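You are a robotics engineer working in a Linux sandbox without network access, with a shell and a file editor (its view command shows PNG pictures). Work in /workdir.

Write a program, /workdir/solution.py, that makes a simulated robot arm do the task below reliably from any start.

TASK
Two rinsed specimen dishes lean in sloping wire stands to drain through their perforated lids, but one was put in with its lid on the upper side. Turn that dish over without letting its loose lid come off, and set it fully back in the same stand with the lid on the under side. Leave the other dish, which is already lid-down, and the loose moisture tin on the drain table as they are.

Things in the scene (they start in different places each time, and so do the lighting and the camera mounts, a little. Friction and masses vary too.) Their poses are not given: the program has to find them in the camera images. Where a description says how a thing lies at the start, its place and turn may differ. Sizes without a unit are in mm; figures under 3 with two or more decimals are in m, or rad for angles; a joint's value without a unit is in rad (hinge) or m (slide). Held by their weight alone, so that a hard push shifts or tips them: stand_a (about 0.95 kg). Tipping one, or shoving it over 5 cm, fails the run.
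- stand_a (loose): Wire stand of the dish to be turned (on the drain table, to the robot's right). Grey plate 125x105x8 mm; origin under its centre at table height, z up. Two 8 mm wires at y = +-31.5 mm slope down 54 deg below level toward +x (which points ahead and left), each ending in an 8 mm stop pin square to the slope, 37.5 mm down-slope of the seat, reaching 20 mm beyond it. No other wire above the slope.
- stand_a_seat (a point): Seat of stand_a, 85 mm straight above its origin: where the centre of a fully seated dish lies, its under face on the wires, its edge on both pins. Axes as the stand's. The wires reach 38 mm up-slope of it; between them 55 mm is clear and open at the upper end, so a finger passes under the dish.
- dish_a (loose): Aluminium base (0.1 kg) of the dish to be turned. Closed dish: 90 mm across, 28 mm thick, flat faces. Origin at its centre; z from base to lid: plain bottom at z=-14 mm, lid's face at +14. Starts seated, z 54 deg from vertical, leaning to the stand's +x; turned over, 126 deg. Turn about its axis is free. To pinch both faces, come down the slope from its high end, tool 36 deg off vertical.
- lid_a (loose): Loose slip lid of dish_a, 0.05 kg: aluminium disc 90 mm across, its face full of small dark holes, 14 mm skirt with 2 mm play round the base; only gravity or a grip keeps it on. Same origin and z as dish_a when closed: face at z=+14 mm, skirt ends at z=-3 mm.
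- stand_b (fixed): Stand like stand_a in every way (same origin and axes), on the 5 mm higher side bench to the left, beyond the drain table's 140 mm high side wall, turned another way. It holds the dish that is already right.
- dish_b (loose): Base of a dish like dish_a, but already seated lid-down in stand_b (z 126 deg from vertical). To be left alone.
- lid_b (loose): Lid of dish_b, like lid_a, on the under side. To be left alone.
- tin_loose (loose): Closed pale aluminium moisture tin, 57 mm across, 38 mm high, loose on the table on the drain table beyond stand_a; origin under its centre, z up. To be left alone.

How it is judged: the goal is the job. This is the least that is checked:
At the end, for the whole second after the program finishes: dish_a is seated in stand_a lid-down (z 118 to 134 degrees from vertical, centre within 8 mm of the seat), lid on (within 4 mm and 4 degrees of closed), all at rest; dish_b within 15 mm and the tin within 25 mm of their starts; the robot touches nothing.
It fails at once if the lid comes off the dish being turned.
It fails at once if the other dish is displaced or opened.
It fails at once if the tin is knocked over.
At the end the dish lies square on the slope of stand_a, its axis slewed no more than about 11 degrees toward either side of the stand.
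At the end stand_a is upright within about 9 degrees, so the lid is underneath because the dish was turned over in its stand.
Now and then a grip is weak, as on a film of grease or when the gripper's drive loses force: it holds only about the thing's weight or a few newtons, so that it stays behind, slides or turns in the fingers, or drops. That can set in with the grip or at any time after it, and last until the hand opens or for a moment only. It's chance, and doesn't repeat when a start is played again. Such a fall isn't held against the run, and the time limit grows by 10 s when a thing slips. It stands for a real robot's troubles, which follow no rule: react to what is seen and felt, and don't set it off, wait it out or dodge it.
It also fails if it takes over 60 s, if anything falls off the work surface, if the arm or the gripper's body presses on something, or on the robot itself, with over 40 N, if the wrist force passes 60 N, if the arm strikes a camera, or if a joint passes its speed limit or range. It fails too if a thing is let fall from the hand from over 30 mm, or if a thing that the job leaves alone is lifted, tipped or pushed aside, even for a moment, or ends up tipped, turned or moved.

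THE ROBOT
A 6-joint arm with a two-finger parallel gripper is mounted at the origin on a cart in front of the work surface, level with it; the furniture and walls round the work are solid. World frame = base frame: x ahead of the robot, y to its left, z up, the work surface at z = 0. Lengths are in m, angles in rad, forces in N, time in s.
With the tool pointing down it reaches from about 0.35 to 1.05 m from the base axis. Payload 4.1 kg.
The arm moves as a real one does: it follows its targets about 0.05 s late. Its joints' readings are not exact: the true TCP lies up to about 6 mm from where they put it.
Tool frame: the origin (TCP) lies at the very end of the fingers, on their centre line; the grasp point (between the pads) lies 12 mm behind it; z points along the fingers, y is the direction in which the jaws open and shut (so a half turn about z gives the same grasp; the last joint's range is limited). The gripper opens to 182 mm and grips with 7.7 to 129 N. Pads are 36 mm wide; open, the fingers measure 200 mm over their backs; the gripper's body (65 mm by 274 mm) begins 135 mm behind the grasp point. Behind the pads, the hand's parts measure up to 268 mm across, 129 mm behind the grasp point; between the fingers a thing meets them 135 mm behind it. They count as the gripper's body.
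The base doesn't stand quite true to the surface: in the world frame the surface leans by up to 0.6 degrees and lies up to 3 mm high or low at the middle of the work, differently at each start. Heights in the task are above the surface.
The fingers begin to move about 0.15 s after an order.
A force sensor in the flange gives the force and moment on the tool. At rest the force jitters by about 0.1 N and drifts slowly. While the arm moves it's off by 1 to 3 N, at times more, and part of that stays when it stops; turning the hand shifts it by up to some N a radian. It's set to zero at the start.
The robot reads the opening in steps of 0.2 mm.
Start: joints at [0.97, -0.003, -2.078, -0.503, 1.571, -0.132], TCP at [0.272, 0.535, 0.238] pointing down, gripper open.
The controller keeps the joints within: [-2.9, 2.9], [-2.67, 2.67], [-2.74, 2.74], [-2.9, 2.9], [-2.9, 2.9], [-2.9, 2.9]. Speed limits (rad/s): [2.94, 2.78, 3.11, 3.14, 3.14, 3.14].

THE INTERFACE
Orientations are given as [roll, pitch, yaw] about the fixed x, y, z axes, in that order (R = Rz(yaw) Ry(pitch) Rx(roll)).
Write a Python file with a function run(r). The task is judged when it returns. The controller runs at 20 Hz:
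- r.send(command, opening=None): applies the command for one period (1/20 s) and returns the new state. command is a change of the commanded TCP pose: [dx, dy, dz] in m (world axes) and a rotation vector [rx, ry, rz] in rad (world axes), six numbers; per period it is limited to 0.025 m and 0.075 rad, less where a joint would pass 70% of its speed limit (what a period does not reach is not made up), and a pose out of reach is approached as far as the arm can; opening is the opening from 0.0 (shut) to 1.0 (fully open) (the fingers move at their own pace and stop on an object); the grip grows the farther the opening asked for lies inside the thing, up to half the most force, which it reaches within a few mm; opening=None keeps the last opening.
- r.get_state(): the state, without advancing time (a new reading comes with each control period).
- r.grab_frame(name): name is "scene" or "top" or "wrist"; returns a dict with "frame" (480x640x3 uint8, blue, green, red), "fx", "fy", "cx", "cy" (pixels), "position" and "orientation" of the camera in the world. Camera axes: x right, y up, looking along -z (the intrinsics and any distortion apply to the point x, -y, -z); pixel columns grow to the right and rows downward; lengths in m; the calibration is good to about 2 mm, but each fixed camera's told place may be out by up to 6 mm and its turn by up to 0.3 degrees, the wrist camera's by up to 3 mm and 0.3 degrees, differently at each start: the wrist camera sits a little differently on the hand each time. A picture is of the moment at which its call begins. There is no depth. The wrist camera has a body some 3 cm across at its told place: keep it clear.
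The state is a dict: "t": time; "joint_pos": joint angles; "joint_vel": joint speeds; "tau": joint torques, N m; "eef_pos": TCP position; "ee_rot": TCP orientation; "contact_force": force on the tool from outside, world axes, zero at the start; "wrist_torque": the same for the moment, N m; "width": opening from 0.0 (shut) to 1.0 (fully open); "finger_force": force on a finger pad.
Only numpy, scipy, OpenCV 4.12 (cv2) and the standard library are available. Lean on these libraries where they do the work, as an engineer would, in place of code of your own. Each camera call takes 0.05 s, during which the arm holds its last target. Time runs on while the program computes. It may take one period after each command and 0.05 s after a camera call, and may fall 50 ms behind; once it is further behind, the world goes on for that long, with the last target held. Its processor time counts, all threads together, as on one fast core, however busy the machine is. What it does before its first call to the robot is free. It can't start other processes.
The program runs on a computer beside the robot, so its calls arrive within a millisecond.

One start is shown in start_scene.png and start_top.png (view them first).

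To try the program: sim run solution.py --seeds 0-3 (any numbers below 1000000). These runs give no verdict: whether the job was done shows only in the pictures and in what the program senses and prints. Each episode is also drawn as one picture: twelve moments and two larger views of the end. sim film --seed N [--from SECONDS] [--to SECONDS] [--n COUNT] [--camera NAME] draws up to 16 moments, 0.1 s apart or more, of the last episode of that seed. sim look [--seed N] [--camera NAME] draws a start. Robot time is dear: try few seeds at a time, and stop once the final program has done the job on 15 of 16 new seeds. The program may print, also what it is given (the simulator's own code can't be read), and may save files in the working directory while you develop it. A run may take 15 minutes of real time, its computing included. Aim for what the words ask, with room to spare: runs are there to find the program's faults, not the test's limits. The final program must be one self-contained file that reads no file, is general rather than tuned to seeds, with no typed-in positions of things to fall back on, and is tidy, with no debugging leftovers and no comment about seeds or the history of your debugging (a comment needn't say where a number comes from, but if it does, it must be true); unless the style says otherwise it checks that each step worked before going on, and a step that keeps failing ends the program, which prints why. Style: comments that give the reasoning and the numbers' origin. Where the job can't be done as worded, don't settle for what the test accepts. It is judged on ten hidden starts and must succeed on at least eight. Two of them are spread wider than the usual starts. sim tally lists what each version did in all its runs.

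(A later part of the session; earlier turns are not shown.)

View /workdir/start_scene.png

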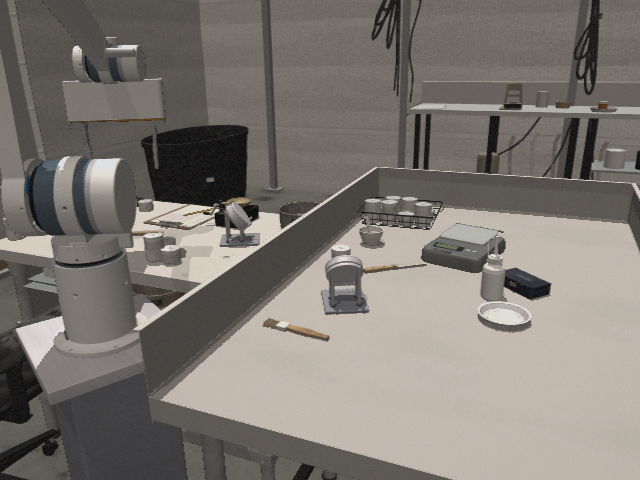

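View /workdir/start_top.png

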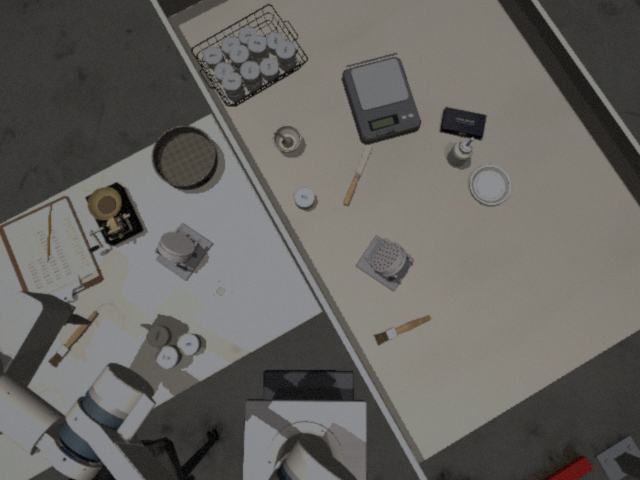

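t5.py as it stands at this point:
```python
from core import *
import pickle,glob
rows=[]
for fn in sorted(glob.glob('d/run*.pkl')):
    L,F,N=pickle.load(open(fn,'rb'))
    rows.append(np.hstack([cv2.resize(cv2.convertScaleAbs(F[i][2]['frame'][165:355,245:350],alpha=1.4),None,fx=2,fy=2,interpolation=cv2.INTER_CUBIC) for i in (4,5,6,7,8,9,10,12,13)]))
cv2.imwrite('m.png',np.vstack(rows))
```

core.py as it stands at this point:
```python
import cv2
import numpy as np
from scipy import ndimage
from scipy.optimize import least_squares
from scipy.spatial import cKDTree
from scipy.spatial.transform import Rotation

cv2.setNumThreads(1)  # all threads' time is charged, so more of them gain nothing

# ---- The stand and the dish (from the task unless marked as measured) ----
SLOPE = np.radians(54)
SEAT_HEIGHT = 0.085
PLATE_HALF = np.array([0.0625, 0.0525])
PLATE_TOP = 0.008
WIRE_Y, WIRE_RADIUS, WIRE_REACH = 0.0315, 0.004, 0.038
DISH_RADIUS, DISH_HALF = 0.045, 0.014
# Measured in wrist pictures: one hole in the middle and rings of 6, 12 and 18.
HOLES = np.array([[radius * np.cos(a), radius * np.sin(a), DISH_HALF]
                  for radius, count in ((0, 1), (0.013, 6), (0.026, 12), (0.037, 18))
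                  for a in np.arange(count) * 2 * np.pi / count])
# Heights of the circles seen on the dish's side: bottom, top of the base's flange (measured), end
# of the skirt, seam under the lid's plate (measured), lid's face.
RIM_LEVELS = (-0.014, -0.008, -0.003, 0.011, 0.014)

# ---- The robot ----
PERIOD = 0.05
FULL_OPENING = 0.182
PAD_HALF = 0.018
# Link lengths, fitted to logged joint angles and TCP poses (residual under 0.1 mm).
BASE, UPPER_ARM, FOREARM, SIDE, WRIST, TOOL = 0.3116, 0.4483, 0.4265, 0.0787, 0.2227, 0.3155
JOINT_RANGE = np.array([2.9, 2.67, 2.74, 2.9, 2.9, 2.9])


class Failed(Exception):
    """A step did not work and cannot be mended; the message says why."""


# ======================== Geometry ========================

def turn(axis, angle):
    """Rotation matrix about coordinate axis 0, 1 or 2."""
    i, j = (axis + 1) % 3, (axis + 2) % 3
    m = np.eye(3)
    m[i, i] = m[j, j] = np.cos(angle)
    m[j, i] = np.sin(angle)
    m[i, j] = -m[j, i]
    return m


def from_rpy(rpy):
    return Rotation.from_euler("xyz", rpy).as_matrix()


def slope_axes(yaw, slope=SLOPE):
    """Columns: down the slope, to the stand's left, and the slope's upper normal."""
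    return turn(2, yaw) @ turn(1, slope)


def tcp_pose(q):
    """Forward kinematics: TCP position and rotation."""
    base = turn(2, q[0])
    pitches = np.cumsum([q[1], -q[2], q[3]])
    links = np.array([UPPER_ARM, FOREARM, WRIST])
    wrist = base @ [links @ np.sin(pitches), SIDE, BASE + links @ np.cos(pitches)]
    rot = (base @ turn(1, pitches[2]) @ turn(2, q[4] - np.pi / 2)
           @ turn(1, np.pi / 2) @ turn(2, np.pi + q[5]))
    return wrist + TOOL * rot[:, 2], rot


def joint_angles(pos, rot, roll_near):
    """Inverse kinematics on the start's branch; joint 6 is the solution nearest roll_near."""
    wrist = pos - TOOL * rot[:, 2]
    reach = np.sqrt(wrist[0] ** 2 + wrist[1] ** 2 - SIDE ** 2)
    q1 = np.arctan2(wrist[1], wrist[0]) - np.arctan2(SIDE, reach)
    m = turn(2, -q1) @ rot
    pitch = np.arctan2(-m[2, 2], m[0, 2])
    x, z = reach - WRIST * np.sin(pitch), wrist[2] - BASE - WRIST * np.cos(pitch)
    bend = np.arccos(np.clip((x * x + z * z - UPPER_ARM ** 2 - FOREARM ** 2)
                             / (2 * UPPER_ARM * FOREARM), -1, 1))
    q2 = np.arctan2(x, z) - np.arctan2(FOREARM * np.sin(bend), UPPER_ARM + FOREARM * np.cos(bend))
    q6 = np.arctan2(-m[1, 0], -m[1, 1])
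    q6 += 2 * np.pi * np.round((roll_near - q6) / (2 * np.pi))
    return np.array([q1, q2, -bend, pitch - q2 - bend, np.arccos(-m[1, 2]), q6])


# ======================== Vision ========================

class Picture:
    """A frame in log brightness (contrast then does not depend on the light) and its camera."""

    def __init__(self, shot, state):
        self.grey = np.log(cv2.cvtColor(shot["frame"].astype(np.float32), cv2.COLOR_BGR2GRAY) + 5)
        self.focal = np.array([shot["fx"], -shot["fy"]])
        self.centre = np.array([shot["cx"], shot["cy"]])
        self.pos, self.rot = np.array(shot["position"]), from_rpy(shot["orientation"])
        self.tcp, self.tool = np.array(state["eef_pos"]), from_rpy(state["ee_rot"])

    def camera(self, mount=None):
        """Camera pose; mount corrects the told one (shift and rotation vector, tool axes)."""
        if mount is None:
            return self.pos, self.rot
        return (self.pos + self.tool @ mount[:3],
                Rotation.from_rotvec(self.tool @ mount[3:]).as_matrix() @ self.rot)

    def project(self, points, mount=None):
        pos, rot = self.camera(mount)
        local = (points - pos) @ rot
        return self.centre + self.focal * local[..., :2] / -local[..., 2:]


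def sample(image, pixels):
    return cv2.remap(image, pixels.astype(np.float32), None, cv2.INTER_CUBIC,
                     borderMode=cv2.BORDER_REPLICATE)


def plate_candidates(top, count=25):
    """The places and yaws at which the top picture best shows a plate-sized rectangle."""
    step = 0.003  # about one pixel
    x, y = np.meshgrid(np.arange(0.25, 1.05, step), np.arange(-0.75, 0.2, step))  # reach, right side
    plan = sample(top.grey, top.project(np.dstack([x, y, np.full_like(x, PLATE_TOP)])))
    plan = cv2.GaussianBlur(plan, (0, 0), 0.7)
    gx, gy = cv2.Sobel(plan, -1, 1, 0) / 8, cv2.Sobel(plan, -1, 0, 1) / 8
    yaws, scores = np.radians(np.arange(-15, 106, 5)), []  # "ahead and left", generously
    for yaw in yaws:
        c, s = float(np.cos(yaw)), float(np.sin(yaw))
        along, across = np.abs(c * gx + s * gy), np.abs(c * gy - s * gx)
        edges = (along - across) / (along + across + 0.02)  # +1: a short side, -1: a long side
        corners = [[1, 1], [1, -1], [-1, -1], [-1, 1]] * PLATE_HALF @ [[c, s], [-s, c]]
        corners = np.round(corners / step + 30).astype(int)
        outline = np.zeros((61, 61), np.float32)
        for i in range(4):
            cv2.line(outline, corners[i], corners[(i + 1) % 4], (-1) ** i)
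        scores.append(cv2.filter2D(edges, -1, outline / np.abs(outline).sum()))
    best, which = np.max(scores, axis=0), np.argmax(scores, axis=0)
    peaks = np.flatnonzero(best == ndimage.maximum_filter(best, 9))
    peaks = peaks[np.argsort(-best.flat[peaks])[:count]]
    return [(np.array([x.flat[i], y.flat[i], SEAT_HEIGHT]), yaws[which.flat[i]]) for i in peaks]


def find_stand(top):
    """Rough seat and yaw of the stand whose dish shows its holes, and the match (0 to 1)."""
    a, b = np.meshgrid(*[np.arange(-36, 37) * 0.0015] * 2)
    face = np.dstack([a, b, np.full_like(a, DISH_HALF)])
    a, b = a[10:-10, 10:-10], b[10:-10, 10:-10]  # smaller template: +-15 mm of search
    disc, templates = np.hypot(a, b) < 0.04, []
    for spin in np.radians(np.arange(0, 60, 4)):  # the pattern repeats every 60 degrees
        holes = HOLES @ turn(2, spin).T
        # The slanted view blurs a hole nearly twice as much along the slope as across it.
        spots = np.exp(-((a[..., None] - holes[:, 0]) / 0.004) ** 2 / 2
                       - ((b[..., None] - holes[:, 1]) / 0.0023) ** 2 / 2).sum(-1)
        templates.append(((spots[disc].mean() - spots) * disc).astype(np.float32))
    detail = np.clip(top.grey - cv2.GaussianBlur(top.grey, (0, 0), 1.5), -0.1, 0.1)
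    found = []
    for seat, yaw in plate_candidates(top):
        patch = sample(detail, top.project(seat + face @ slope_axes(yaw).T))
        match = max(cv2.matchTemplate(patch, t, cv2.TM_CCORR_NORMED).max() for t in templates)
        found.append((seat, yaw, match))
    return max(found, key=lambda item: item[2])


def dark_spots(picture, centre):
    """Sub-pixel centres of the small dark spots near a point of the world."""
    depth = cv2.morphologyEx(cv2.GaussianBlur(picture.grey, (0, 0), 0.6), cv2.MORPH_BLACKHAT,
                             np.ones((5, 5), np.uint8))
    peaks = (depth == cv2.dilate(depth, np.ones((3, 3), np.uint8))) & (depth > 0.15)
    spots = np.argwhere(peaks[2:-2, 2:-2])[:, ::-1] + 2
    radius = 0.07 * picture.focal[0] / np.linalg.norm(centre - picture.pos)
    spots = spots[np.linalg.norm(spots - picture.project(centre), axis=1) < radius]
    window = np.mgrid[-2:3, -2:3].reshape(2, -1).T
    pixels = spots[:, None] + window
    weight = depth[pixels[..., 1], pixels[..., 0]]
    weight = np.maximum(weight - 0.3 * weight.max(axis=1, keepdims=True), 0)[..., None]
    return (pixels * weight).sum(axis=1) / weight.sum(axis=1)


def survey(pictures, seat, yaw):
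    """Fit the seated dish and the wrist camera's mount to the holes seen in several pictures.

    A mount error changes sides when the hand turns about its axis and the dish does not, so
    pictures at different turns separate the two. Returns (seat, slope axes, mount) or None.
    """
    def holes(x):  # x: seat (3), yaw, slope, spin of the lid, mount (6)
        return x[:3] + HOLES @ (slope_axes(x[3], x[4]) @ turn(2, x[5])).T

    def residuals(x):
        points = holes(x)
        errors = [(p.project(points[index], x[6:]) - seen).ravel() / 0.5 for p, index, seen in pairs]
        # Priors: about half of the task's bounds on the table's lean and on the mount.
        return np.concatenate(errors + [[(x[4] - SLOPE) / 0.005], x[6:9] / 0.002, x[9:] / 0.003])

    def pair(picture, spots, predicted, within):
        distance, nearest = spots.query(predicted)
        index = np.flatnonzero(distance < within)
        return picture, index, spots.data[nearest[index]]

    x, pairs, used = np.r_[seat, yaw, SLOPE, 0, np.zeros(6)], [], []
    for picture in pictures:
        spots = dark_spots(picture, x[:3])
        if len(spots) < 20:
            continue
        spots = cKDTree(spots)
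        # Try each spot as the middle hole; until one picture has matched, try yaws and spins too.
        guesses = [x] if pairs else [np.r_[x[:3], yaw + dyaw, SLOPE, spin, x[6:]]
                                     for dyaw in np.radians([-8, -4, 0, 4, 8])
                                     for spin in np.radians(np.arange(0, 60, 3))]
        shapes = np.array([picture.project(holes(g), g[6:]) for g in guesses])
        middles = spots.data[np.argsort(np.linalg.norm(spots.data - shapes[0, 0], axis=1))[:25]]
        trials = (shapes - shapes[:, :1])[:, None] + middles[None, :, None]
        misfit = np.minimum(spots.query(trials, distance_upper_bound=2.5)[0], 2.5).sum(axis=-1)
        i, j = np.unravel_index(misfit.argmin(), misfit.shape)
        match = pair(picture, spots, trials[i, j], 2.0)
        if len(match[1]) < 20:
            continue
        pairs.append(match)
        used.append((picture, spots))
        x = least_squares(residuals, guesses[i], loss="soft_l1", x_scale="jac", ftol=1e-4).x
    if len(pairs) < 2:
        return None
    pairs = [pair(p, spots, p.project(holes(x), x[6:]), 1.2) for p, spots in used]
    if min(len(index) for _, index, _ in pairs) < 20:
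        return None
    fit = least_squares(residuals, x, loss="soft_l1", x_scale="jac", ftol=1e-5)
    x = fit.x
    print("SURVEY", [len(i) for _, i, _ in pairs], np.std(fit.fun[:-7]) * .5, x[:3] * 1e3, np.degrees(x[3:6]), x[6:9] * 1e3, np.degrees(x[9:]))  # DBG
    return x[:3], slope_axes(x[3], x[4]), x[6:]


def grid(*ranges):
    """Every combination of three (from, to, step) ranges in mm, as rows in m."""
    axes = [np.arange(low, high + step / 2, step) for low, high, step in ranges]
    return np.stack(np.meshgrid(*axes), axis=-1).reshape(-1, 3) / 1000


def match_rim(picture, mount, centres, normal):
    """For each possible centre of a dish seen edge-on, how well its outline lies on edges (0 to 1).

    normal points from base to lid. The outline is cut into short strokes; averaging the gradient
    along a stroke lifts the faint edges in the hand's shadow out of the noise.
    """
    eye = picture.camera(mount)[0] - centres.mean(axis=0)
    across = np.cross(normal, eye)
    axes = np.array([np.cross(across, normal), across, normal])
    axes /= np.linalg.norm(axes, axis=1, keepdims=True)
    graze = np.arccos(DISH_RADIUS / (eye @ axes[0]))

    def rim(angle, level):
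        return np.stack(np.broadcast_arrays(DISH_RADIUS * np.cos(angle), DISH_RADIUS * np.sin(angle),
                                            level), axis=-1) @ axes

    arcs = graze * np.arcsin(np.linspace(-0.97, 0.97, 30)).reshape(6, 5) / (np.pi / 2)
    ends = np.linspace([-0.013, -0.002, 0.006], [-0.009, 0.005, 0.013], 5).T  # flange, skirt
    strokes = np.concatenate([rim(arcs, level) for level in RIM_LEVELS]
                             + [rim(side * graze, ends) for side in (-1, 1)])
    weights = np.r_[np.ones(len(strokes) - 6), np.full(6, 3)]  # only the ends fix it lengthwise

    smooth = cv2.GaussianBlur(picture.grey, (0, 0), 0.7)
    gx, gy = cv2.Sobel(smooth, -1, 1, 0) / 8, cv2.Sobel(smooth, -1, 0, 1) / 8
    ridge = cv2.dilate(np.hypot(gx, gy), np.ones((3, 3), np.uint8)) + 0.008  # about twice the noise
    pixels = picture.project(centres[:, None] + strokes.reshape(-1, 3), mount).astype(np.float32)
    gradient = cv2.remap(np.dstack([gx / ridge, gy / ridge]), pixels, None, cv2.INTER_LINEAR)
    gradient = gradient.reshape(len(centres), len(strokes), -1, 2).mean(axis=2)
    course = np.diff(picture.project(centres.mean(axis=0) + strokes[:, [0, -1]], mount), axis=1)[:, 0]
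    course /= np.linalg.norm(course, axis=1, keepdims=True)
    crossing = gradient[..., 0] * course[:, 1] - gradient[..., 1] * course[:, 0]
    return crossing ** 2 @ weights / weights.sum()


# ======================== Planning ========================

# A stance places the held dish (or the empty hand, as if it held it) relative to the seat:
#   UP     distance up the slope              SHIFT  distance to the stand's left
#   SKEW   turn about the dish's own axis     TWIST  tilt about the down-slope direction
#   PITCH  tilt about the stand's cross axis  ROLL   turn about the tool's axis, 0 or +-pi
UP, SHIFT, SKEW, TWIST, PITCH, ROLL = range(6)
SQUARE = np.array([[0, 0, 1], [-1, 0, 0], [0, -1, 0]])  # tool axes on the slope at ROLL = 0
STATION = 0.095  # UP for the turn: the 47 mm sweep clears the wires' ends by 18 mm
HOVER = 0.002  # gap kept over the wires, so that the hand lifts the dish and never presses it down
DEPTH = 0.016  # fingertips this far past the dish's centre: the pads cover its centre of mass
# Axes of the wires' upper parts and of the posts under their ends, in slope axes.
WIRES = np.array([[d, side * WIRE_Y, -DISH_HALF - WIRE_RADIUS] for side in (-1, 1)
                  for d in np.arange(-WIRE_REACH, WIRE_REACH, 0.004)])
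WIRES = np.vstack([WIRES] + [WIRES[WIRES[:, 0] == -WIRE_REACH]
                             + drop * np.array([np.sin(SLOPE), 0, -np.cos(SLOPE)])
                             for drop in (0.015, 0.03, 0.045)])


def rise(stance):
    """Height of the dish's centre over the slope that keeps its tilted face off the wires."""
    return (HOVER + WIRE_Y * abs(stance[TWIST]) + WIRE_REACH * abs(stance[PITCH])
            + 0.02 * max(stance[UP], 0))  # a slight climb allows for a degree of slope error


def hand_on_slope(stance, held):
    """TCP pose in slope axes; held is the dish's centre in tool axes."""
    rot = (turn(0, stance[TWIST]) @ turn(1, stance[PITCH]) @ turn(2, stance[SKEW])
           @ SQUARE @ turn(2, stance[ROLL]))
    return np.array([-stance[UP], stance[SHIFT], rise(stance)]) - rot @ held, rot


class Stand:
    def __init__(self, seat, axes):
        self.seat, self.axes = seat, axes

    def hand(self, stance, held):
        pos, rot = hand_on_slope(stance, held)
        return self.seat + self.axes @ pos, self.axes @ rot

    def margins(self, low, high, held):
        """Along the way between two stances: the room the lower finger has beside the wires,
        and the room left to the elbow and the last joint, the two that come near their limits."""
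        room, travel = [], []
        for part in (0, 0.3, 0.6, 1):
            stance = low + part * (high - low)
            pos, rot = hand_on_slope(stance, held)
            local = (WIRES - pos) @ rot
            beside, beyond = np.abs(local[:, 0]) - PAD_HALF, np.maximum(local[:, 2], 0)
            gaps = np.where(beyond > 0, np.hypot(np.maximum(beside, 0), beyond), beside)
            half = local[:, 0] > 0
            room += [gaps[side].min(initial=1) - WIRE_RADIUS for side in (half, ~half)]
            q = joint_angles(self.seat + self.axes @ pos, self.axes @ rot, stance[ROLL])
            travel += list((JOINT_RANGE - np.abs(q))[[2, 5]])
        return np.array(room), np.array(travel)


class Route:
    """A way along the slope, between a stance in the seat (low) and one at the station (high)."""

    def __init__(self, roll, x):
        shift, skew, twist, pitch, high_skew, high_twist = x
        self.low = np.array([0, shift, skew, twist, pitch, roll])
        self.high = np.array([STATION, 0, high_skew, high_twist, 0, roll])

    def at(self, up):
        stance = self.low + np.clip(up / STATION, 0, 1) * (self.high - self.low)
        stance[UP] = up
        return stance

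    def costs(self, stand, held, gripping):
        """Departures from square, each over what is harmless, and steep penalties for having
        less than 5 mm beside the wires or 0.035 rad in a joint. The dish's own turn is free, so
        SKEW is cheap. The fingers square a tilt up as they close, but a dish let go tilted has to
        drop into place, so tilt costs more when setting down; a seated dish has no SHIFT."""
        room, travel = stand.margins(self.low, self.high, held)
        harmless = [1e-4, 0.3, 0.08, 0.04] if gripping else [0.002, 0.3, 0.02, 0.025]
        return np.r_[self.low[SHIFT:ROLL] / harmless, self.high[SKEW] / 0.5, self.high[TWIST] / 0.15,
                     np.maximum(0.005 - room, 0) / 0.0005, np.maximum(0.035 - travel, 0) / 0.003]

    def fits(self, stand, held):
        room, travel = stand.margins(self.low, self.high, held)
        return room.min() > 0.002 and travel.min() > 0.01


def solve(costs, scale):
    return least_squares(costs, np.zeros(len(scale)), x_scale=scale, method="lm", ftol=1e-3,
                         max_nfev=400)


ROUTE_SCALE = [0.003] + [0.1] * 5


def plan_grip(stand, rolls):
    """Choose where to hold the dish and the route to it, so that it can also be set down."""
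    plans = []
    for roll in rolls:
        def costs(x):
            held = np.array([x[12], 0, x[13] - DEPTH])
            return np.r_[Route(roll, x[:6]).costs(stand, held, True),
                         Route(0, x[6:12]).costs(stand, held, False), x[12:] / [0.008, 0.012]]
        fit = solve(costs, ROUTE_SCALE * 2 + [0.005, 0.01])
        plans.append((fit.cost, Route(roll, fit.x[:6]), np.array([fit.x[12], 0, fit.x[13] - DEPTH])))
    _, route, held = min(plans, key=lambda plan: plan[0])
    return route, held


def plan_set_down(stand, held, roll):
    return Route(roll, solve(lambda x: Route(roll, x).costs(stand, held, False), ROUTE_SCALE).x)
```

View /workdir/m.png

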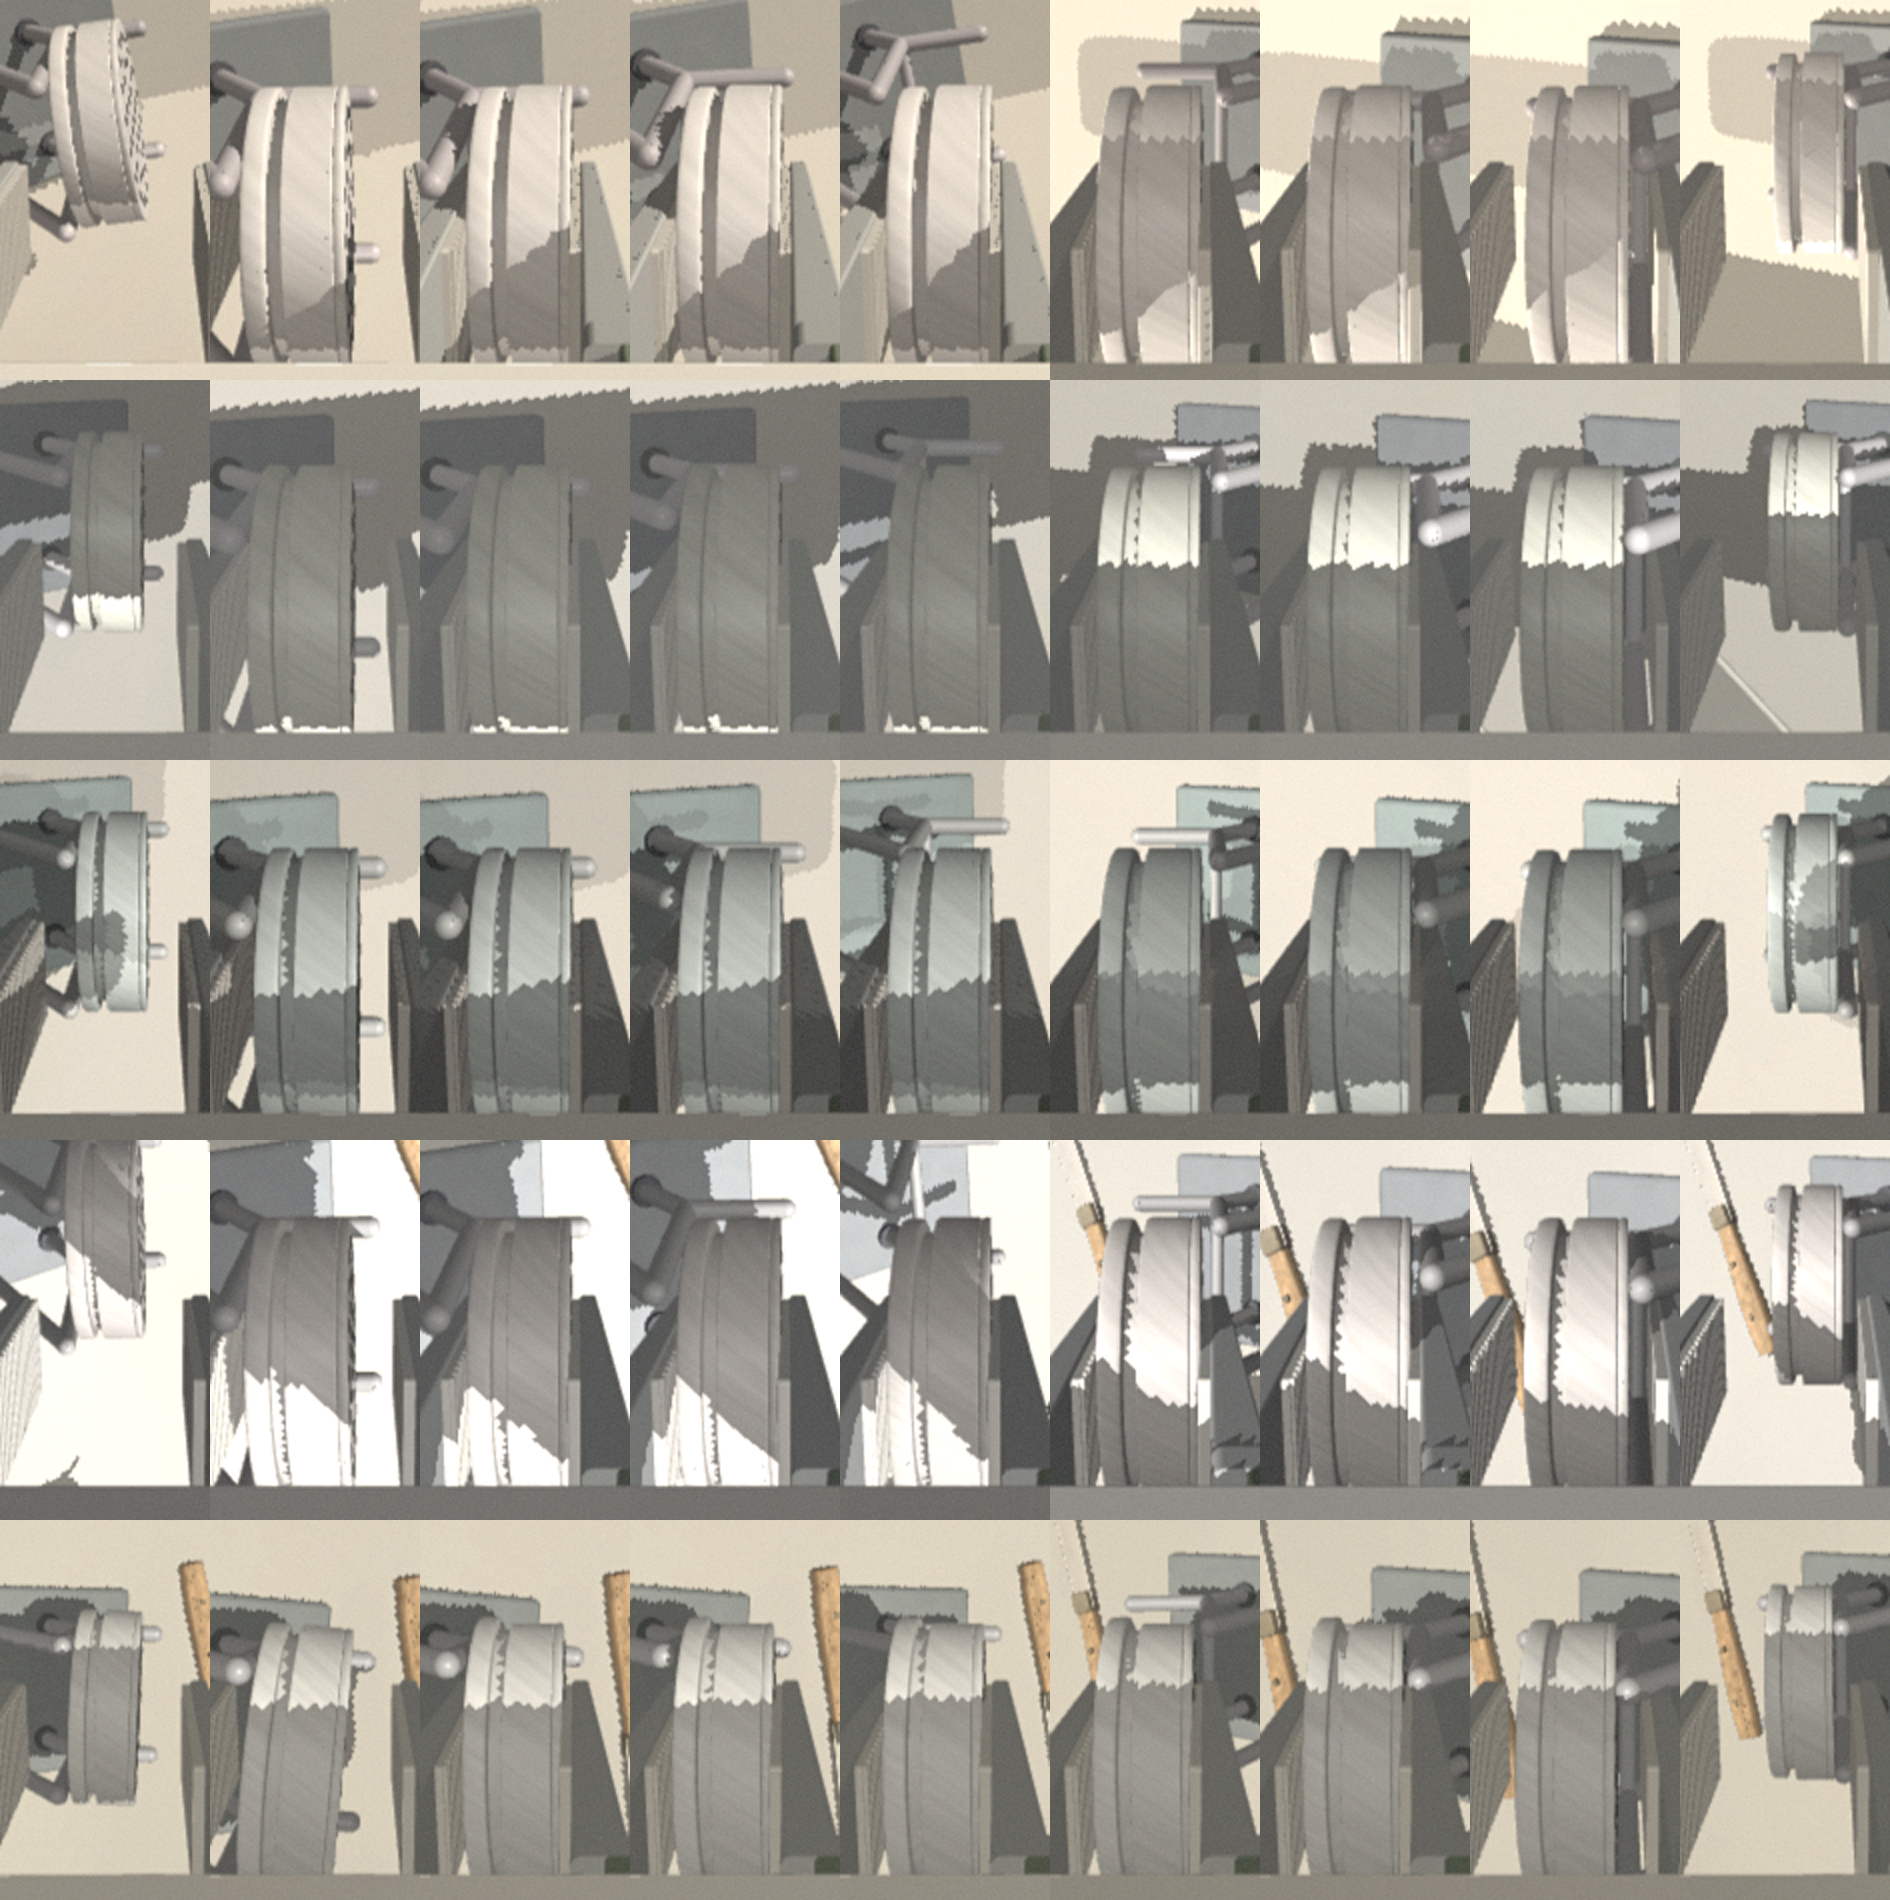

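```bash
cd /workdir; cat > t6.py <<'E'
from core import *
import pickle,glob
rows=[]
z=np.arange(-.017,.017,.0001); a=np.radians(19+np.linspace(-70,50,200))
for fn in sorted(glob.glob('d/run*.pkl')):
    L,F,N=pickle.load(open(fn,'rb')); n=N[0]; row=[]
    for i in (6,8,9,10):
        p=Picture(F[i][2],F[i][1])
        P=np.stack(np.broadcast_arrays(.045*np.sin(-a[:,None]+np.radians(38)),z,-.045*np.cos(-a[:,None]+np.radians(38))),-1)+n['held']
        g=sample(p.grey,p.project(p.tcp+P@p.tool.T,n['mount'])); g=g-np.median(g[:,170:260],axis=1,keepdims=True)
        im=np.clip(150+g*350,0,255).astype(np.uint8); im=np.vstack([im,np.median(im,0).astype(np.uint8)[None].repeat(50,0),np.full((15,340),255,np.uint8)])
        for k in (-14,-8,-3,11,14): im[-15:,170+k*10]=0
        row.append(im)
    rows.append(np.hstack(row))
cv2.imwrite('m.png',np.vstack(rows))
E
python3 t6.py
```

View /workdir/m.png

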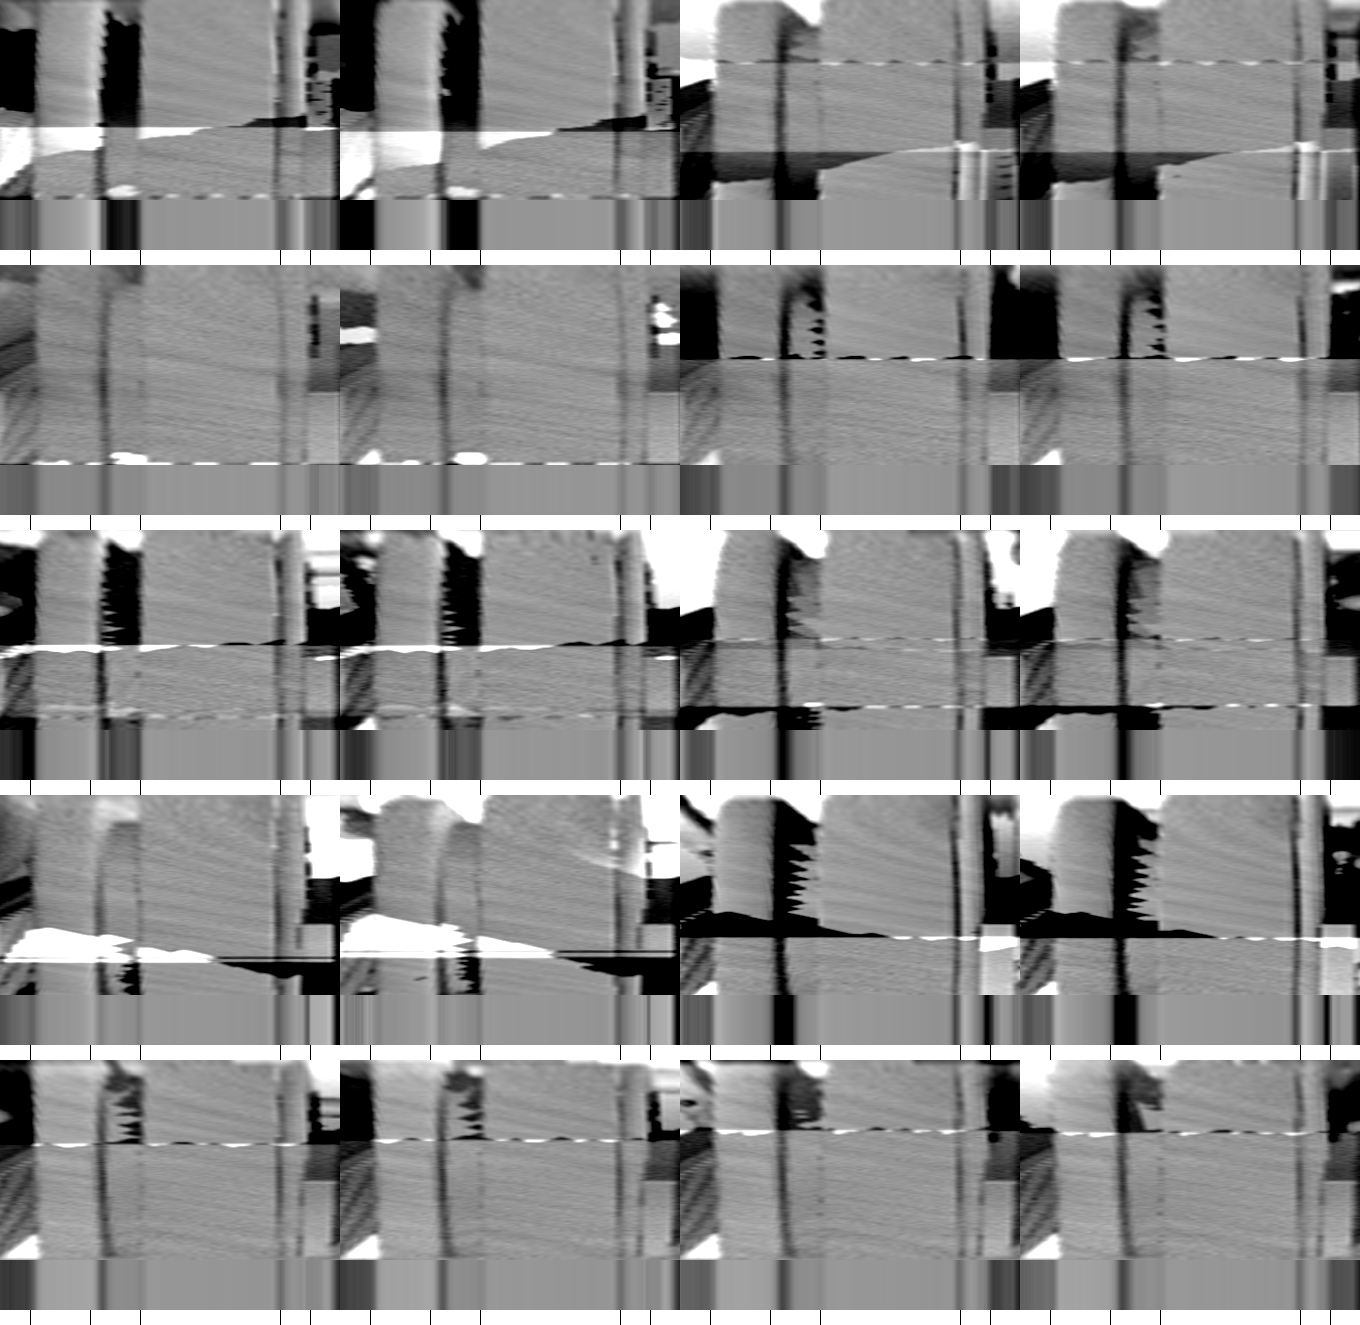

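```bash
cd /workdir; python3 - <<'E'
s=open('core.py').read()
a=s.index("# Heights of the circles"); b=s.index("\n# ---- The robot")
s=s[:a]+"""# Edges round the dish's side, measured in wrist pictures: height, and whether it gets brighter (+1)
# or darker (-1) towards the lid, or either (0). They are the bottom, the top of the base's flange,
# the end of the skirt, a seam under the lid's plate and the lid's face.
RIM_EDGES = ((-0.0134, 0), (-0.0072, -1), (-0.003, 1), (0.0105, -1), (0.0137, 0))
"""+s[b:]
s=s.replace("JOINT_RANGE =","BODY_EDGE = np.array([0.0325, 0, -0.159])  # tool axes; measured: hides the picture below it\nJOINT_RANGE =",1)
s=s.replace("""        self.grey = np.log(cv2.cvtColor(shot["frame"].astype(np.float32), cv2.COLOR_BGR2GRAY) + 5)
""","""        self.colour = np.log(shot["frame"].astype(np.float32) + 5)
        self.grey = cv2.cvtColor(self.colour, cv2.COLOR_BGR2GRAY)
""")
a=s.index("def match_rim"); b=s.index("# ======================== Planning")
s=s[:a]+'''def edge_field(picture, mount):
    """Gradients scaled to about 1 on the crest of any clear edge, whatever its contrast."""
    smooth = cv2.GaussianBlur(picture.grey, (0, 0), 0.6)
    gx, gy = cv2.Sobel(smooth, -1, 1, 0) / 8, cv2.Sobel(smooth, -1, 0, 1) / 8
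    crest = cv2.dilate(np.hypot(gx, gy), np.ones((3, 3), np.uint8)) + EPS
    field = np.dstack([gx / crest, gy / crest])
    field[int(picture.project(picture.tcp + picture.tool @ BODY_EDGE, mount)[1]) - 3:] = 0
    return field


def match_rim(picture, mount, centres, normal):
    """For each possible centre of a dish seen edge-on, how well its outline lies on edges (0 to 1).

    normal points from base to lid. The outline is cut into short strokes; averaging the gradient
    along a stroke lifts the faint edges in the hand's shadow out of the noise.
    """
    middle = centres.mean(axis=0)
    eye = picture.camera(mount)[0] - middle
    across = np.cross(normal, eye)
    axes = np.array([np.cross(across, normal), across, normal])
    axes /= np.linalg.norm(axes, axis=1, keepdims=True)
    graze = np.arccos(DISH_RADIUS / (eye @ axes[0]))
    field = edge_field(picture, mount)

    def crossing(angles, heights):
        """Mean gradient across each stroke (a row of points on the dish's side), per centre."""
        strokes = np.stack(np.broadcast_arrays(DISH_RADIUS * np.cos(angles),
                                               DISH_RADIUS * np.sin(angles), heights), axis=-1) @ axes
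        pixels = picture.project(centres[:, None] + strokes.reshape(-1, 3), mount)
        gradient = sample(field, pixels).reshape(len(centres), *strokes.shape[:2], 2).mean(axis=2)
        course = np.diff(picture.project(middle + strokes[:, [0, -1]], mount), axis=1)[:, 0]
        course /= np.linalg.norm(course, axis=1, keepdims=True)
        return gradient[..., 1] * course[:, 0] - gradient[..., 0] * course[:, 1]

    arcs = graze * np.arcsin(np.linspace(-0.97, 0.97, 30)).reshape(6, 5) / (np.pi / 2)
    sides = 0
    for height, sense in RIM_EDGES:
        value = crossing(arcs, height)
        sides += ((np.maximum(sense * value, 0) if sense else value) ** 2).mean(axis=1)
    # The two ends fix the dish lengthwise. Only the skirt's count: the base has 2 mm of play.
    ends = sum((crossing(side * graze, np.linspace([-0.002, 0.004], [0.004, 0.01], 6).T) ** 2).mean(axis=1)
               for side in (-1, 1))
    return (sides + WE * ends) / (len(RIM_EDGES) + 2 * WE)

EPS=.008; WE=1
'''+s[b:]
open('core.py','w').write(s)
E
cat > t7.py <<'E'
from core import *
import core,pickle,glob,time
np.set_printoptions(precision=1,suppress=True,linewidth=190)
for fn in sorted(glob.glob('d/run*.pkl')):
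    L,F,N=pickle.load(open(fn,'rb')); n=N[0]; print(fn); y=0
    for i in range(4,14):
        p=Picture(F[i][2],F[i][1]); t=time.process_time()
        if 6<=i<=11:
            o=grid((-4,4,.5),(-1,1,.25),(-6,6,1)) if i==6 else grid((-25,25,1),(y,y,1),(-20,50,1))+[ref[0]%.001,0,0]
            C=p.tcp+(n['held']+o)@p.tool.T; nn=p.tool[:,1]
        else: o=grid((-12,8,2),(-8,8,1),(-5,5,.5)); C=n['seat']+o@n['axes'].T; nn=n['axes'][:,2]*(1 if i<12 else -1)
        s=match_rim(p,n['mount'],C,nn); k=s.argmax(); far=np.linalg.norm(o-o[k],axis=1)>.006; t=time.process_time()-t
        if i==6: y=o[k][1]*1e3; ref=o[k]
        print('  ',i,o[k]*1e3,s[k].round(3),'2nd',s[far].max().round(3),(o[far][s[far].argmax()]-o[k])*1e3,'flipped',match_rim(p,n['mount'],C,-nn).max().round(3),round(t,2))
E
python3 t7.py
```

```text
d/run341457.pkl
   4 [ 2.   0.  -1.5] 0.373 2nd 0.324 [-2.  1.  6.] flipped 0.368 0.15
   5 [ 8. -2. -2.] 0.343 2nd 0.323 [-18.    5.   -0.5] flipped 0.338 0.17
   6 [ 0.5  0.  -2. ] 0.221 2nd 0.203 [-1.  0.  6.] flipped 0.214 0.1
   7 [-6.5  0.  41. ] 0.309 2nd 0.296 [-1.  0.  6.] flipped 0.262 0.19
   8 [-0.5  0.   6. ] 0.343 2nd 0.296 [-24.   0.  41.] flipped 0.29 0.13
   9 [-0.5  0.   6. ] 0.413 2nd 0.367 [ 4.  0. -7.] flipped 0.298 0.15
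   10 [-0.5  0.   7. ] 0.311 2nd 0.275 [-7.  0. 41.] flipped 0.245 0.16
   11 [-0.5  0.   7. ] 0.325 2nd 0.271 [-10.   0.  43.] flipped 0.255 0.13
   12 [6. 1. 0.] 0.324 2nd 0.281 [-8.  -1.   0.5] flipped 0.252 0.2
   13 [8. 4. 0.] 0.355 2nd 0.352 [-6. -3.  0.] flipped 0.294 0.16
d/run361207.pkl
   4 [ 8.  -1.   0.5] 0.303 2nd 0.279 [-10.   1.   0.] flipped 0.294 0.15
   5 [-2.  6.  2.] 0.329 2nd 0.255 [10.  -6.  -1.5] flipped 0.231 0.22
   6 [1.5 0.2 6. ] 0.247 2nd 0.18 [-1.5  0.  -6. ] flipped 0.207 0.07
   7 [-20.5   0.2  45. ] 0.3 2nd 0.283 [ 20.   0. -35.] flipped 0.266 0.11
   8 [-20.5   0.2  45. ] 0.299 2nd 0.299 [ 22.   0. -35.] flipped 0.245 0.14
   9 [-10.5   0.2  50. ] 0.346 2nd 0.344 [-10.   0.  -5.] flipped 0.332 0.16
   10 [-21.5   0.2  47. ] 0.339 2nd 0.324 [8. 0. 1.] flipped 0.315 0.16
   11 [-20.5   0.2  45. ] 0.336 2nd 0.322 [7. 0. 2.] flipped 0.318 0.2
   12 [ 0.  -6.   0.5] 0.286 2nd 0.248 [-2.  7.  0.] flipped 0.314 0.16
   13 [6. 2. 2.] 0.347 2nd 0.323 [-8.  -3.  -0.5] flipped 0.329 0.18
d/run371163.pkl
   4 [0.  0.  3.5] 0.439 2nd 0.379 [-10.   4.   0.] flipped 0.327 0.15
   5 [-10.   1.   3.] 0.325 2nd 0.317 [ 6. -1.  0.] flipped 0.216 0.14
   6 [-0.5  0.  -1. ] 0.258 2nd 0.237 [-1. -1.  6.] flipped 0.197 0.09
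   7 [-21.5   0.   45. ] 0.334 2nd 0.329 [7. 0. 2.] flipped 0.258 0.17
   8 [-21.5   0.   45. ] 0.354 2nd 0.354 [13.  0.  1.] flipped 0.257 0.15
   9 [-8.5  0.  45. ] 0.442 2nd 0.37 [  9.   0. -37.] flipped 0.281 0.15
   10 [-8.5  0.  46. ] 0.441 2nd 0.365 [  5.   0. -31.] flipped 0.283 0.15
   11 [-8.5  0.  45. ] 0.439 2nd 0.36 [  5.   0. -30.] flipped 0.279 0.14
   12 [6. 2. 2.] 0.293 2nd 0.286 [-4. -6.  0.] flipped 0.33 0.18
   13 [0.  1.  2.5] 0.365 2nd 0.314 [ 8.   3.  -0.5] flipped 0.407 0.12
d/run374615.pkl
   4 [-2.   1.   2.5] 0.349 2nd 0.322 [10. -3. -4.] flipped 0.353 0.15
   5 [-4.   8.   2.5] 0.349 2nd 0.312 [-2. -6.  0.] flipped 0.293 0.19
   6 [ 0.5  1.  -3. ] 0.293 2nd 0.279 [ 3.5 -0.2  5. ] flipped 0.233 0.09
   7 [ 6.5  1.  -3. ] 0.402 2nd 0.332 [-22.   0.  40.] flipped 0.306 0.15
   8 [-1.5  1.  11. ] 0.339 2nd 0.328 [-15.   0.  27.] flipped 0.307 0.17
   9 [ 7.5  1.  -5. ] 0.311 2nd 0.309 [-5.  0.  9.] flipped 0.324 0.15
   10 [-1.5  1.  11. ] 0.281 2nd 0.262 [-14.   0.  25.] flipped 0.301 0.16
   11 [-1.5  1.  11. ] 0.28 2nd 0.275 [-14.   0.  25.] flipped 0.29 0.17
   12 [8.  1.  0.5] 0.307 2nd 0.301 [-6.  -1.  -0.5] flipped 0.309 0.17
   13 [ 2.   0.  -0.5] 0.395 2nd 0.359 [6.  3.  0.5] flipped 0.4 0.16
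d/run509567.pkl
   4 [0. 1. 3.] 0.331 2nd 0.313 [ 6. -1.  0.] flipped 0.278 0.18
   5 [0. 8. 3.] 0.236 2nd 0.235 [-10. -10.   0.] flipped 0.266 0.16
   6 [-1.  1.  0.] 0.23 2nd 0.209 [-1. -1. -6.] flipped 0.197 0.09
   7 [-15.   1.  38.] 0.257 2nd 0.257 [7. 0. 0.] flipped 0.244 0.16
   8 [-14.   1.  36.] 0.267 2nd 0.219 [ 11.   0. -37.] flipped 0.234 0.15
   9 [ 7.  1. -1.] 0.293 2nd 0.26 [-8.  0.  1.] flipped 0.241 0.15
   10 [-11.   1.  39.] 0.229 2nd 0.219 [  8.   0. -40.] flipped 0.211 0.16
   11 [-3.  1.  0.] 0.22 2nd 0.215 [-8.  0. 39.] flipped 0.202 0.15
   12 [8. 5. 2.] 0.269 2nd 0.246 [-8. -2. -1.] flipped 0.281 0.16
   13 [2.  1.  2.5] 0.394 2nd 0.333 [ 4.   1.  -5.5] flipped 0.405 0.16
```

```bash
cd /workdir; sed -i 's/return gradient\[..., 1\] \* course\[:, 0\] - gradient\[..., 0\] \* course\[:, 1\]/return gradient[..., 0] * course[:, 1] - gradient[..., 1] * course[:, 0]/' core.py; python3 t7.py; python3 - <<'E'
from core import *
import pickle,glob
for fn in sorted(glob.glob('d/run*.pkl')):
    L,F,N=pickle.load(open(fn,'rb')); p=Picture(F[2][2],F[2][1]); print(p.project(p.tcp+p.tool@BODY_EDGE,N[0]['mount'])[1],330+np.abs(np.diff(p.grey[330:370,250:350].mean(1))).argmax()+.5)
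E
```

```text
d/run341457.pkl
   4 [2. 0. 0.] 0.585 2nd 0.458 [-8.  2.  1.] flipped 0.332 0.19
   5 [0. 0. 0.] 0.484 2nd 0.424 [ 8. -2. -1.] flipped 0.324 0.16
   6 [ 0.5  0.  -2. ] 0.42 2nd 0.414 [-1.  -0.2  6. ] flipped 0.234 0.1
   7 [1.5 0.  3. ] 0.46 2nd 0.415 [-1.  0. -6.] flipped 0.281 0.18
   8 [-0.5  0.   6. ] 0.482 2nd 0.462 [ 1.  0. -7.] flipped 0.306 0.15
   9 [ 3.5  0.  -1. ] 0.473 2nd 0.37 [ 5.  0. -8.] flipped 0.282 0.15
   10 [ 0.5  0.  -2. ] 0.373 2nd 0.263 [ 6.  0. -3.] flipped 0.237 0.16
   11 [ 0.5  0.  -2. ] 0.362 2nd 0.274 [ 6.  0. -3.] flipped 0.244 0.18
   12 [-2.   0.   0.5] 0.459 2nd 0.38 [8. 1. 1.] flipped 0.237 0.17
   13 [2.  1.  0.5] 0.432 2nd 0.398 [6.  3.  0.5] flipped 0.284 0.19
d/run361207.pkl
   4 [-2.   0.   0.5] 0.396 2nd 0.395 [ 8.  -1.  -0.5] flipped 0.253 0.17
   5 [0.  0.  0.5] 0.342 2nd 0.321 [-4.   7.   0.5] flipped 0.24 0.2
   6 [4. 0. 2.] 0.354 2nd 0.315 [-3.5  0.2 -5. ] flipped 0.208 0.1
   7 [4. 0. 2.] 0.347 2nd 0.31 [-5.  0.  9.] flipped 0.285 0.14
   8 [3. 0. 3.] 0.39 2nd 0.359 [-1.  0.  6.] flipped 0.248 0.16
   9 [4. 0. 2.] 0.363 2nd 0.351 [-6.  0. -1.] flipped 0.295 0.18
   10 [-1.  0.  1.] 0.386 2nd 0.331 [-2.  0. 13.] flipped 0.295 0.16
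   11 [-1.  0.  0.] 0.349 2nd 0.327 [6. 0. 1.] flipped 0.295 0.17
   12 [-2.   1.   1.5] 0.398 2nd 0.364 [ 4. -6.  0.] flipped 0.317 0.19
   13 [6. 2. 2.] 0.454 2nd 0.447 [-8. -3.  0.] flipped 0.299 0.15
d/run371163.pkl
   4 [0. 0. 2.] 0.581 2nd 0.547 [ 6.  -3.  -0.5] flipped 0.313 0.17
   5 [ 2.  -1.   1.5] 0.442 2nd 0.408 [-6.   1.   0.5] flipped 0.219 0.17
   6 [-0.5  0.  -1. ] 0.451 2nd 0.379 [-1.  -0.5  6. ] flipped 0.203 0.1
   7 [-0.5  0.  -2. ] 0.47 2nd 0.334 [-1.  0.  6.] flipped 0.26 0.17
   8 [-0.5  0.  -1. ] 0.457 2nd 0.427 [ 6.  0. -1.] flipped 0.251 0.15
   9 [4.5 0.  0. ] 0.489 2nd 0.354 [-5.  0. -4.] flipped 0.291 0.15
   10 [-0.5  0.  -2. ] 0.428 2nd 0.378 [6. 0. 1.] flipped 0.286 0.16
   11 [-0.5  0.  -2. ] 0.424 2nd 0.376 [6. 0. 1.] flipped 0.304 0.15
   12 [0. 1. 3.] 0.476 2nd 0.372 [ 6. -3.  0.] flipped 0.331 0.18
   13 [0.  1.  3.5] 0.523 2nd 0.443 [8. 3. 0.] flipped 0.437 0.16
d/run374615.pkl
   4 [0.  0.  0.5] 0.453 2nd 0.396 [ 8.  -2.  -0.5] flipped 0.255 0.17
   5 [0.  0.  0.5] 0.386 2nd 0.359 [-4.   8.   0.5] flipped 0.263 0.2
   6 [ 0.  -0.2  0. ] 0.392 2nd 0.355 [1.5 0.  6. ] flipped 0.239 0.09
   7 [ 6.  -0.2 -2. ] 0.489 2nd 0.402 [-3.  0.  6.] flipped 0.309 0.19
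   8 [-2.  -0.2 12. ] 0.4 2nd 0.373 [  7.   0. -12.] flipped 0.284 0.13
   9 [ 6.  -0.2 -3. ] 0.496 2nd 0.416 [-6.  0.  2.] flipped 0.303 0.15
   10 [ 0.  -0.2 -1. ] 0.416 2nd 0.36 [ 6.  0. -2.] flipped 0.299 0.2
   11 [ 0.  -0.2 -1. ] 0.414 2nd 0.374 [ 6.  0. -2.] flipped 0.322 0.12
   12 [ 0. -5.  1.] 0.451 2nd 0.406 [-2.  7.  0.] flipped 0.285 0.18
   13 [0. 0. 1.] 0.524 2nd 0.444 [8.  3.  0.5] flipped 0.387 0.2
d/run509567.pkl
   4 [0.  1.  1.5] 0.454 2nd 0.417 [ 6.  -1.  -0.5] flipped 0.271 0.16
   5 [-2. -2.  2.] 0.401 2nd 0.323 [ 6.   0.  -0.5] flipped 0.284 0.2
   6 [-0.5  0.  -2. ] 0.381 2nd 0.333 [-1.  -0.5  6. ] flipped 0.198 0.07
   7 [-0.5  0.  -2. ] 0.384 2nd 0.319 [7. 0. 2.] flipped 0.233 0.14
   8 [-0.5  0.  -2. ] 0.358 2nd 0.307 [7. 0. 2.] flipped 0.245 0.19
   9 [4.5 0.  1. ] 0.418 2nd 0.395 [-5.  0. -4.] flipped 0.255 0.11
   10 [-2.5  0.  -3. ] 0.332 2nd 0.302 [6. 0. 3.] flipped 0.222 0.11
   11 [-2.5  0.  -3. ] 0.33 2nd 0.298 [9. 0. 3.] flipped 0.209 0.15
   12 [-4.  2.  2.] 0.371 2nd 0.325 [6.  2.  0.5] flipped 0.294 0.16
   13 [2.  1.  2.5] 0.528 2nd 0.429 [-10.   -4.   -0.5] flipped 0.337 0.13
350.0013214302539 346.5
347.3176925283642 340.5
348.5964362653506 341.5
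343.25525471488425 337.5
351.54582298004743 342.5
```

```bash
cd /workdir; python3 - <<'E'
s=open('core.py').read()
s=s.replace("0, -0.159])","0, -0.156])").replace("mount)[1]) - 3:]","mount)[1]) - 5:]")
a=s.index("    arcs = graze * np.arcsin"); b=s.index("EPS=.008")
s=s[:a]+'''    def side_edges(angles):
        scores = []
        for height, sense in RIM_EDGES:
            value = crossing(angles, height)
            scores.append((np.maximum(sense * value, 0) if sense else value) ** 2)
        return np.mean(scores, axis=(0, 2))

    def spread(low, high, count):
        """Angles that lie evenly in the picture, from -1 at one end of the dish to 1 at the other."""
        return graze * np.arcsin(np.linspace(low, high, count)) / (np.pi / 2)

    score = side_edges(spread(-0.97, 0.97, 30).reshape(6, 5))
    # The ends fix the dish lengthwise. A pin or a shadow beyond the dish looks much like an end,
    # so an end counts only as far as the side's edges run up to it.
    heights = np.linspace([-0.0125, -0.002, 0.004], [-0.0085, 0.004, 0.01], 5).T
    for side in (-1, 1):
        end = (crossing(side * graze, heights) ** 2) @ [WF, 1, 1]/(2+WF)
        score += WE * np.sqrt(end * side_edges(side * spread(LO, 0.985, 5)[None]))
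    return score / (1 + 2 * WE)

LO=.86;WF=1
'''+s[b:]
s=s.replace("WE=1\n","WE=.3\n")
open('core.py','w').write(s)
E
cat > t8.py <<'E'
from core import *
import core,pickle,glob,time,itertools
np.set_printoptions(precision=1,suppress=True,linewidth=190)
R=[pickle.load(open(fn,'rb')) for fn in sorted(glob.glob('d/run*.pkl'))]
for core.EPS,core.WE,core.LO,core.WF in [(.008,.3,.86,1),(.008,.15,.86,1),(.008,.6,.86,1),(.004,.3,.86,1),(.015,.3,.86,1),(.008,.3,.92,1),(.008,.3,.86,0)]:
  E=[];M=[]
  for L,F,N in R:
    n=N[0]
    for i in range(6,11):
        p=Picture(F[i][2],F[i][1])
        o=grid((-3,3,1),(-.75,.75,.25),(-4,4,2)) if i==6 else grid((-20,20,1),(y,y,1),(-16,46,2))
        s=match_rim(p,n['mount'],p.tcp+(n['held']+o)@p.tool.T,p.tool[:,1]); k=s.argmax()
        if i==6: y=o[k][1]*1e3; continue
        dist=np.linalg.norm(o,axis=1); E.append(o[k]*1e3); M.append(s[dist<.005].max()/s[dist>.010].max())
  print(core.EPS,core.WE,core.LO,core.WF,'ratio min %.2f mean %.2f'%(min(M),np.mean(M))); print(np.array(E).T[[0,2]])
E
python3 t8.py
```

```text
0.008 0.3 0.86 1 ratio min 1.25 mean 1.43
[[ 0.  0.  0. -1.  0.  0. -1. -1. -1. -2. -1.  0.  0.  0.  0. -2. -1.  0.  3.  1.]
 [ 0.  0. -2. -4.  0.  0.  0.  0.  0. -2.  0. -2.  0.  0. -2. -2. -2. -2.  0.  0.]]
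0.008 0.15 0.86 1 ratio min 1.25 mean 1.42
[[ 0.  0.  1. -1.  0.  0. -1. -1. -1. -2.  0.  0.  0.  0. -1. -2. -1.  2.  3.  1.]
 [ 0.  0. -2. -4.  0.  0.  0.  0. -2. -2. -2. -2.  0.  0. -2. -2. -2.  0.  0.  0.]]
0.008 0.6 0.86 1 ratio min 1.06 mean 1.32
[[ 0.  0.  0. -1.  0.  3. -1. -1. -1.  0. -1. -1.  0.  0.  0. -2.  0.  0.  0.  1.]
 [ 0.  0. -2. -4.  0.  0. -2.  0.  0. -2.  0.  0.  0.  0. -2. -2. -4. -4. -6. -2.]]
0.004 0.3 0.86 1 ratio min 1.21 mean 1.39
[[ 0.  0.  0. -1.  0.  0. -1. -1. -1. -2. -1.  0.  0.  0.  0. -2. -1.  0.  3.  1.]
 [ 0.  0. -2. -4.  0.  0.  0.  0.  0. -2.  0. -2.  0.  0. -2. -2. -2. -2.  0.  0.]]
0.015 0.3 0.86 1 ratio min 1.30 mean 1.46
[[ 0.  0.  0. -1.  0.  0. -1. -1. -1. -2. -1.  0.  0.  0.  0. -2.  0.  0.  3.  1.]
 [ 0.  0. -2. -4.  0.  0.  0.  0.  0. -2.  0. -2.  0.  0. -2. -2. -2. -2.  0.  0.]]
0.008 0.3 0.92 1 ratio min 1.29 mean 1.47
[[ 0.  0.  0. -1.  0.  0. -1. -1.  0. -2. -1.  0.  0.  0.  0.  0. -1.  0.  3.  1.]
 [ 0.  0. -2. -4.  0.  0.  0.  0. -2. -2.  0. -2.  0.  0. -2.  0. -2. -2.  0.  0.]]
0.008 0.3 0.86 0 ratio min 1.23 mean 1.41
[[ 0.  0.  1. -1.  0.  0. -2. -1. -1.  0. -1.  0.  0.  0.  2. -2. -1.  1.  3.  1.]
 [ 0.  0. -2. -4.  0.  0.  0.  0.  0. -2.  0. -2.  0.  0. -2. -2. -2.  0.  0.  0.]]
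```

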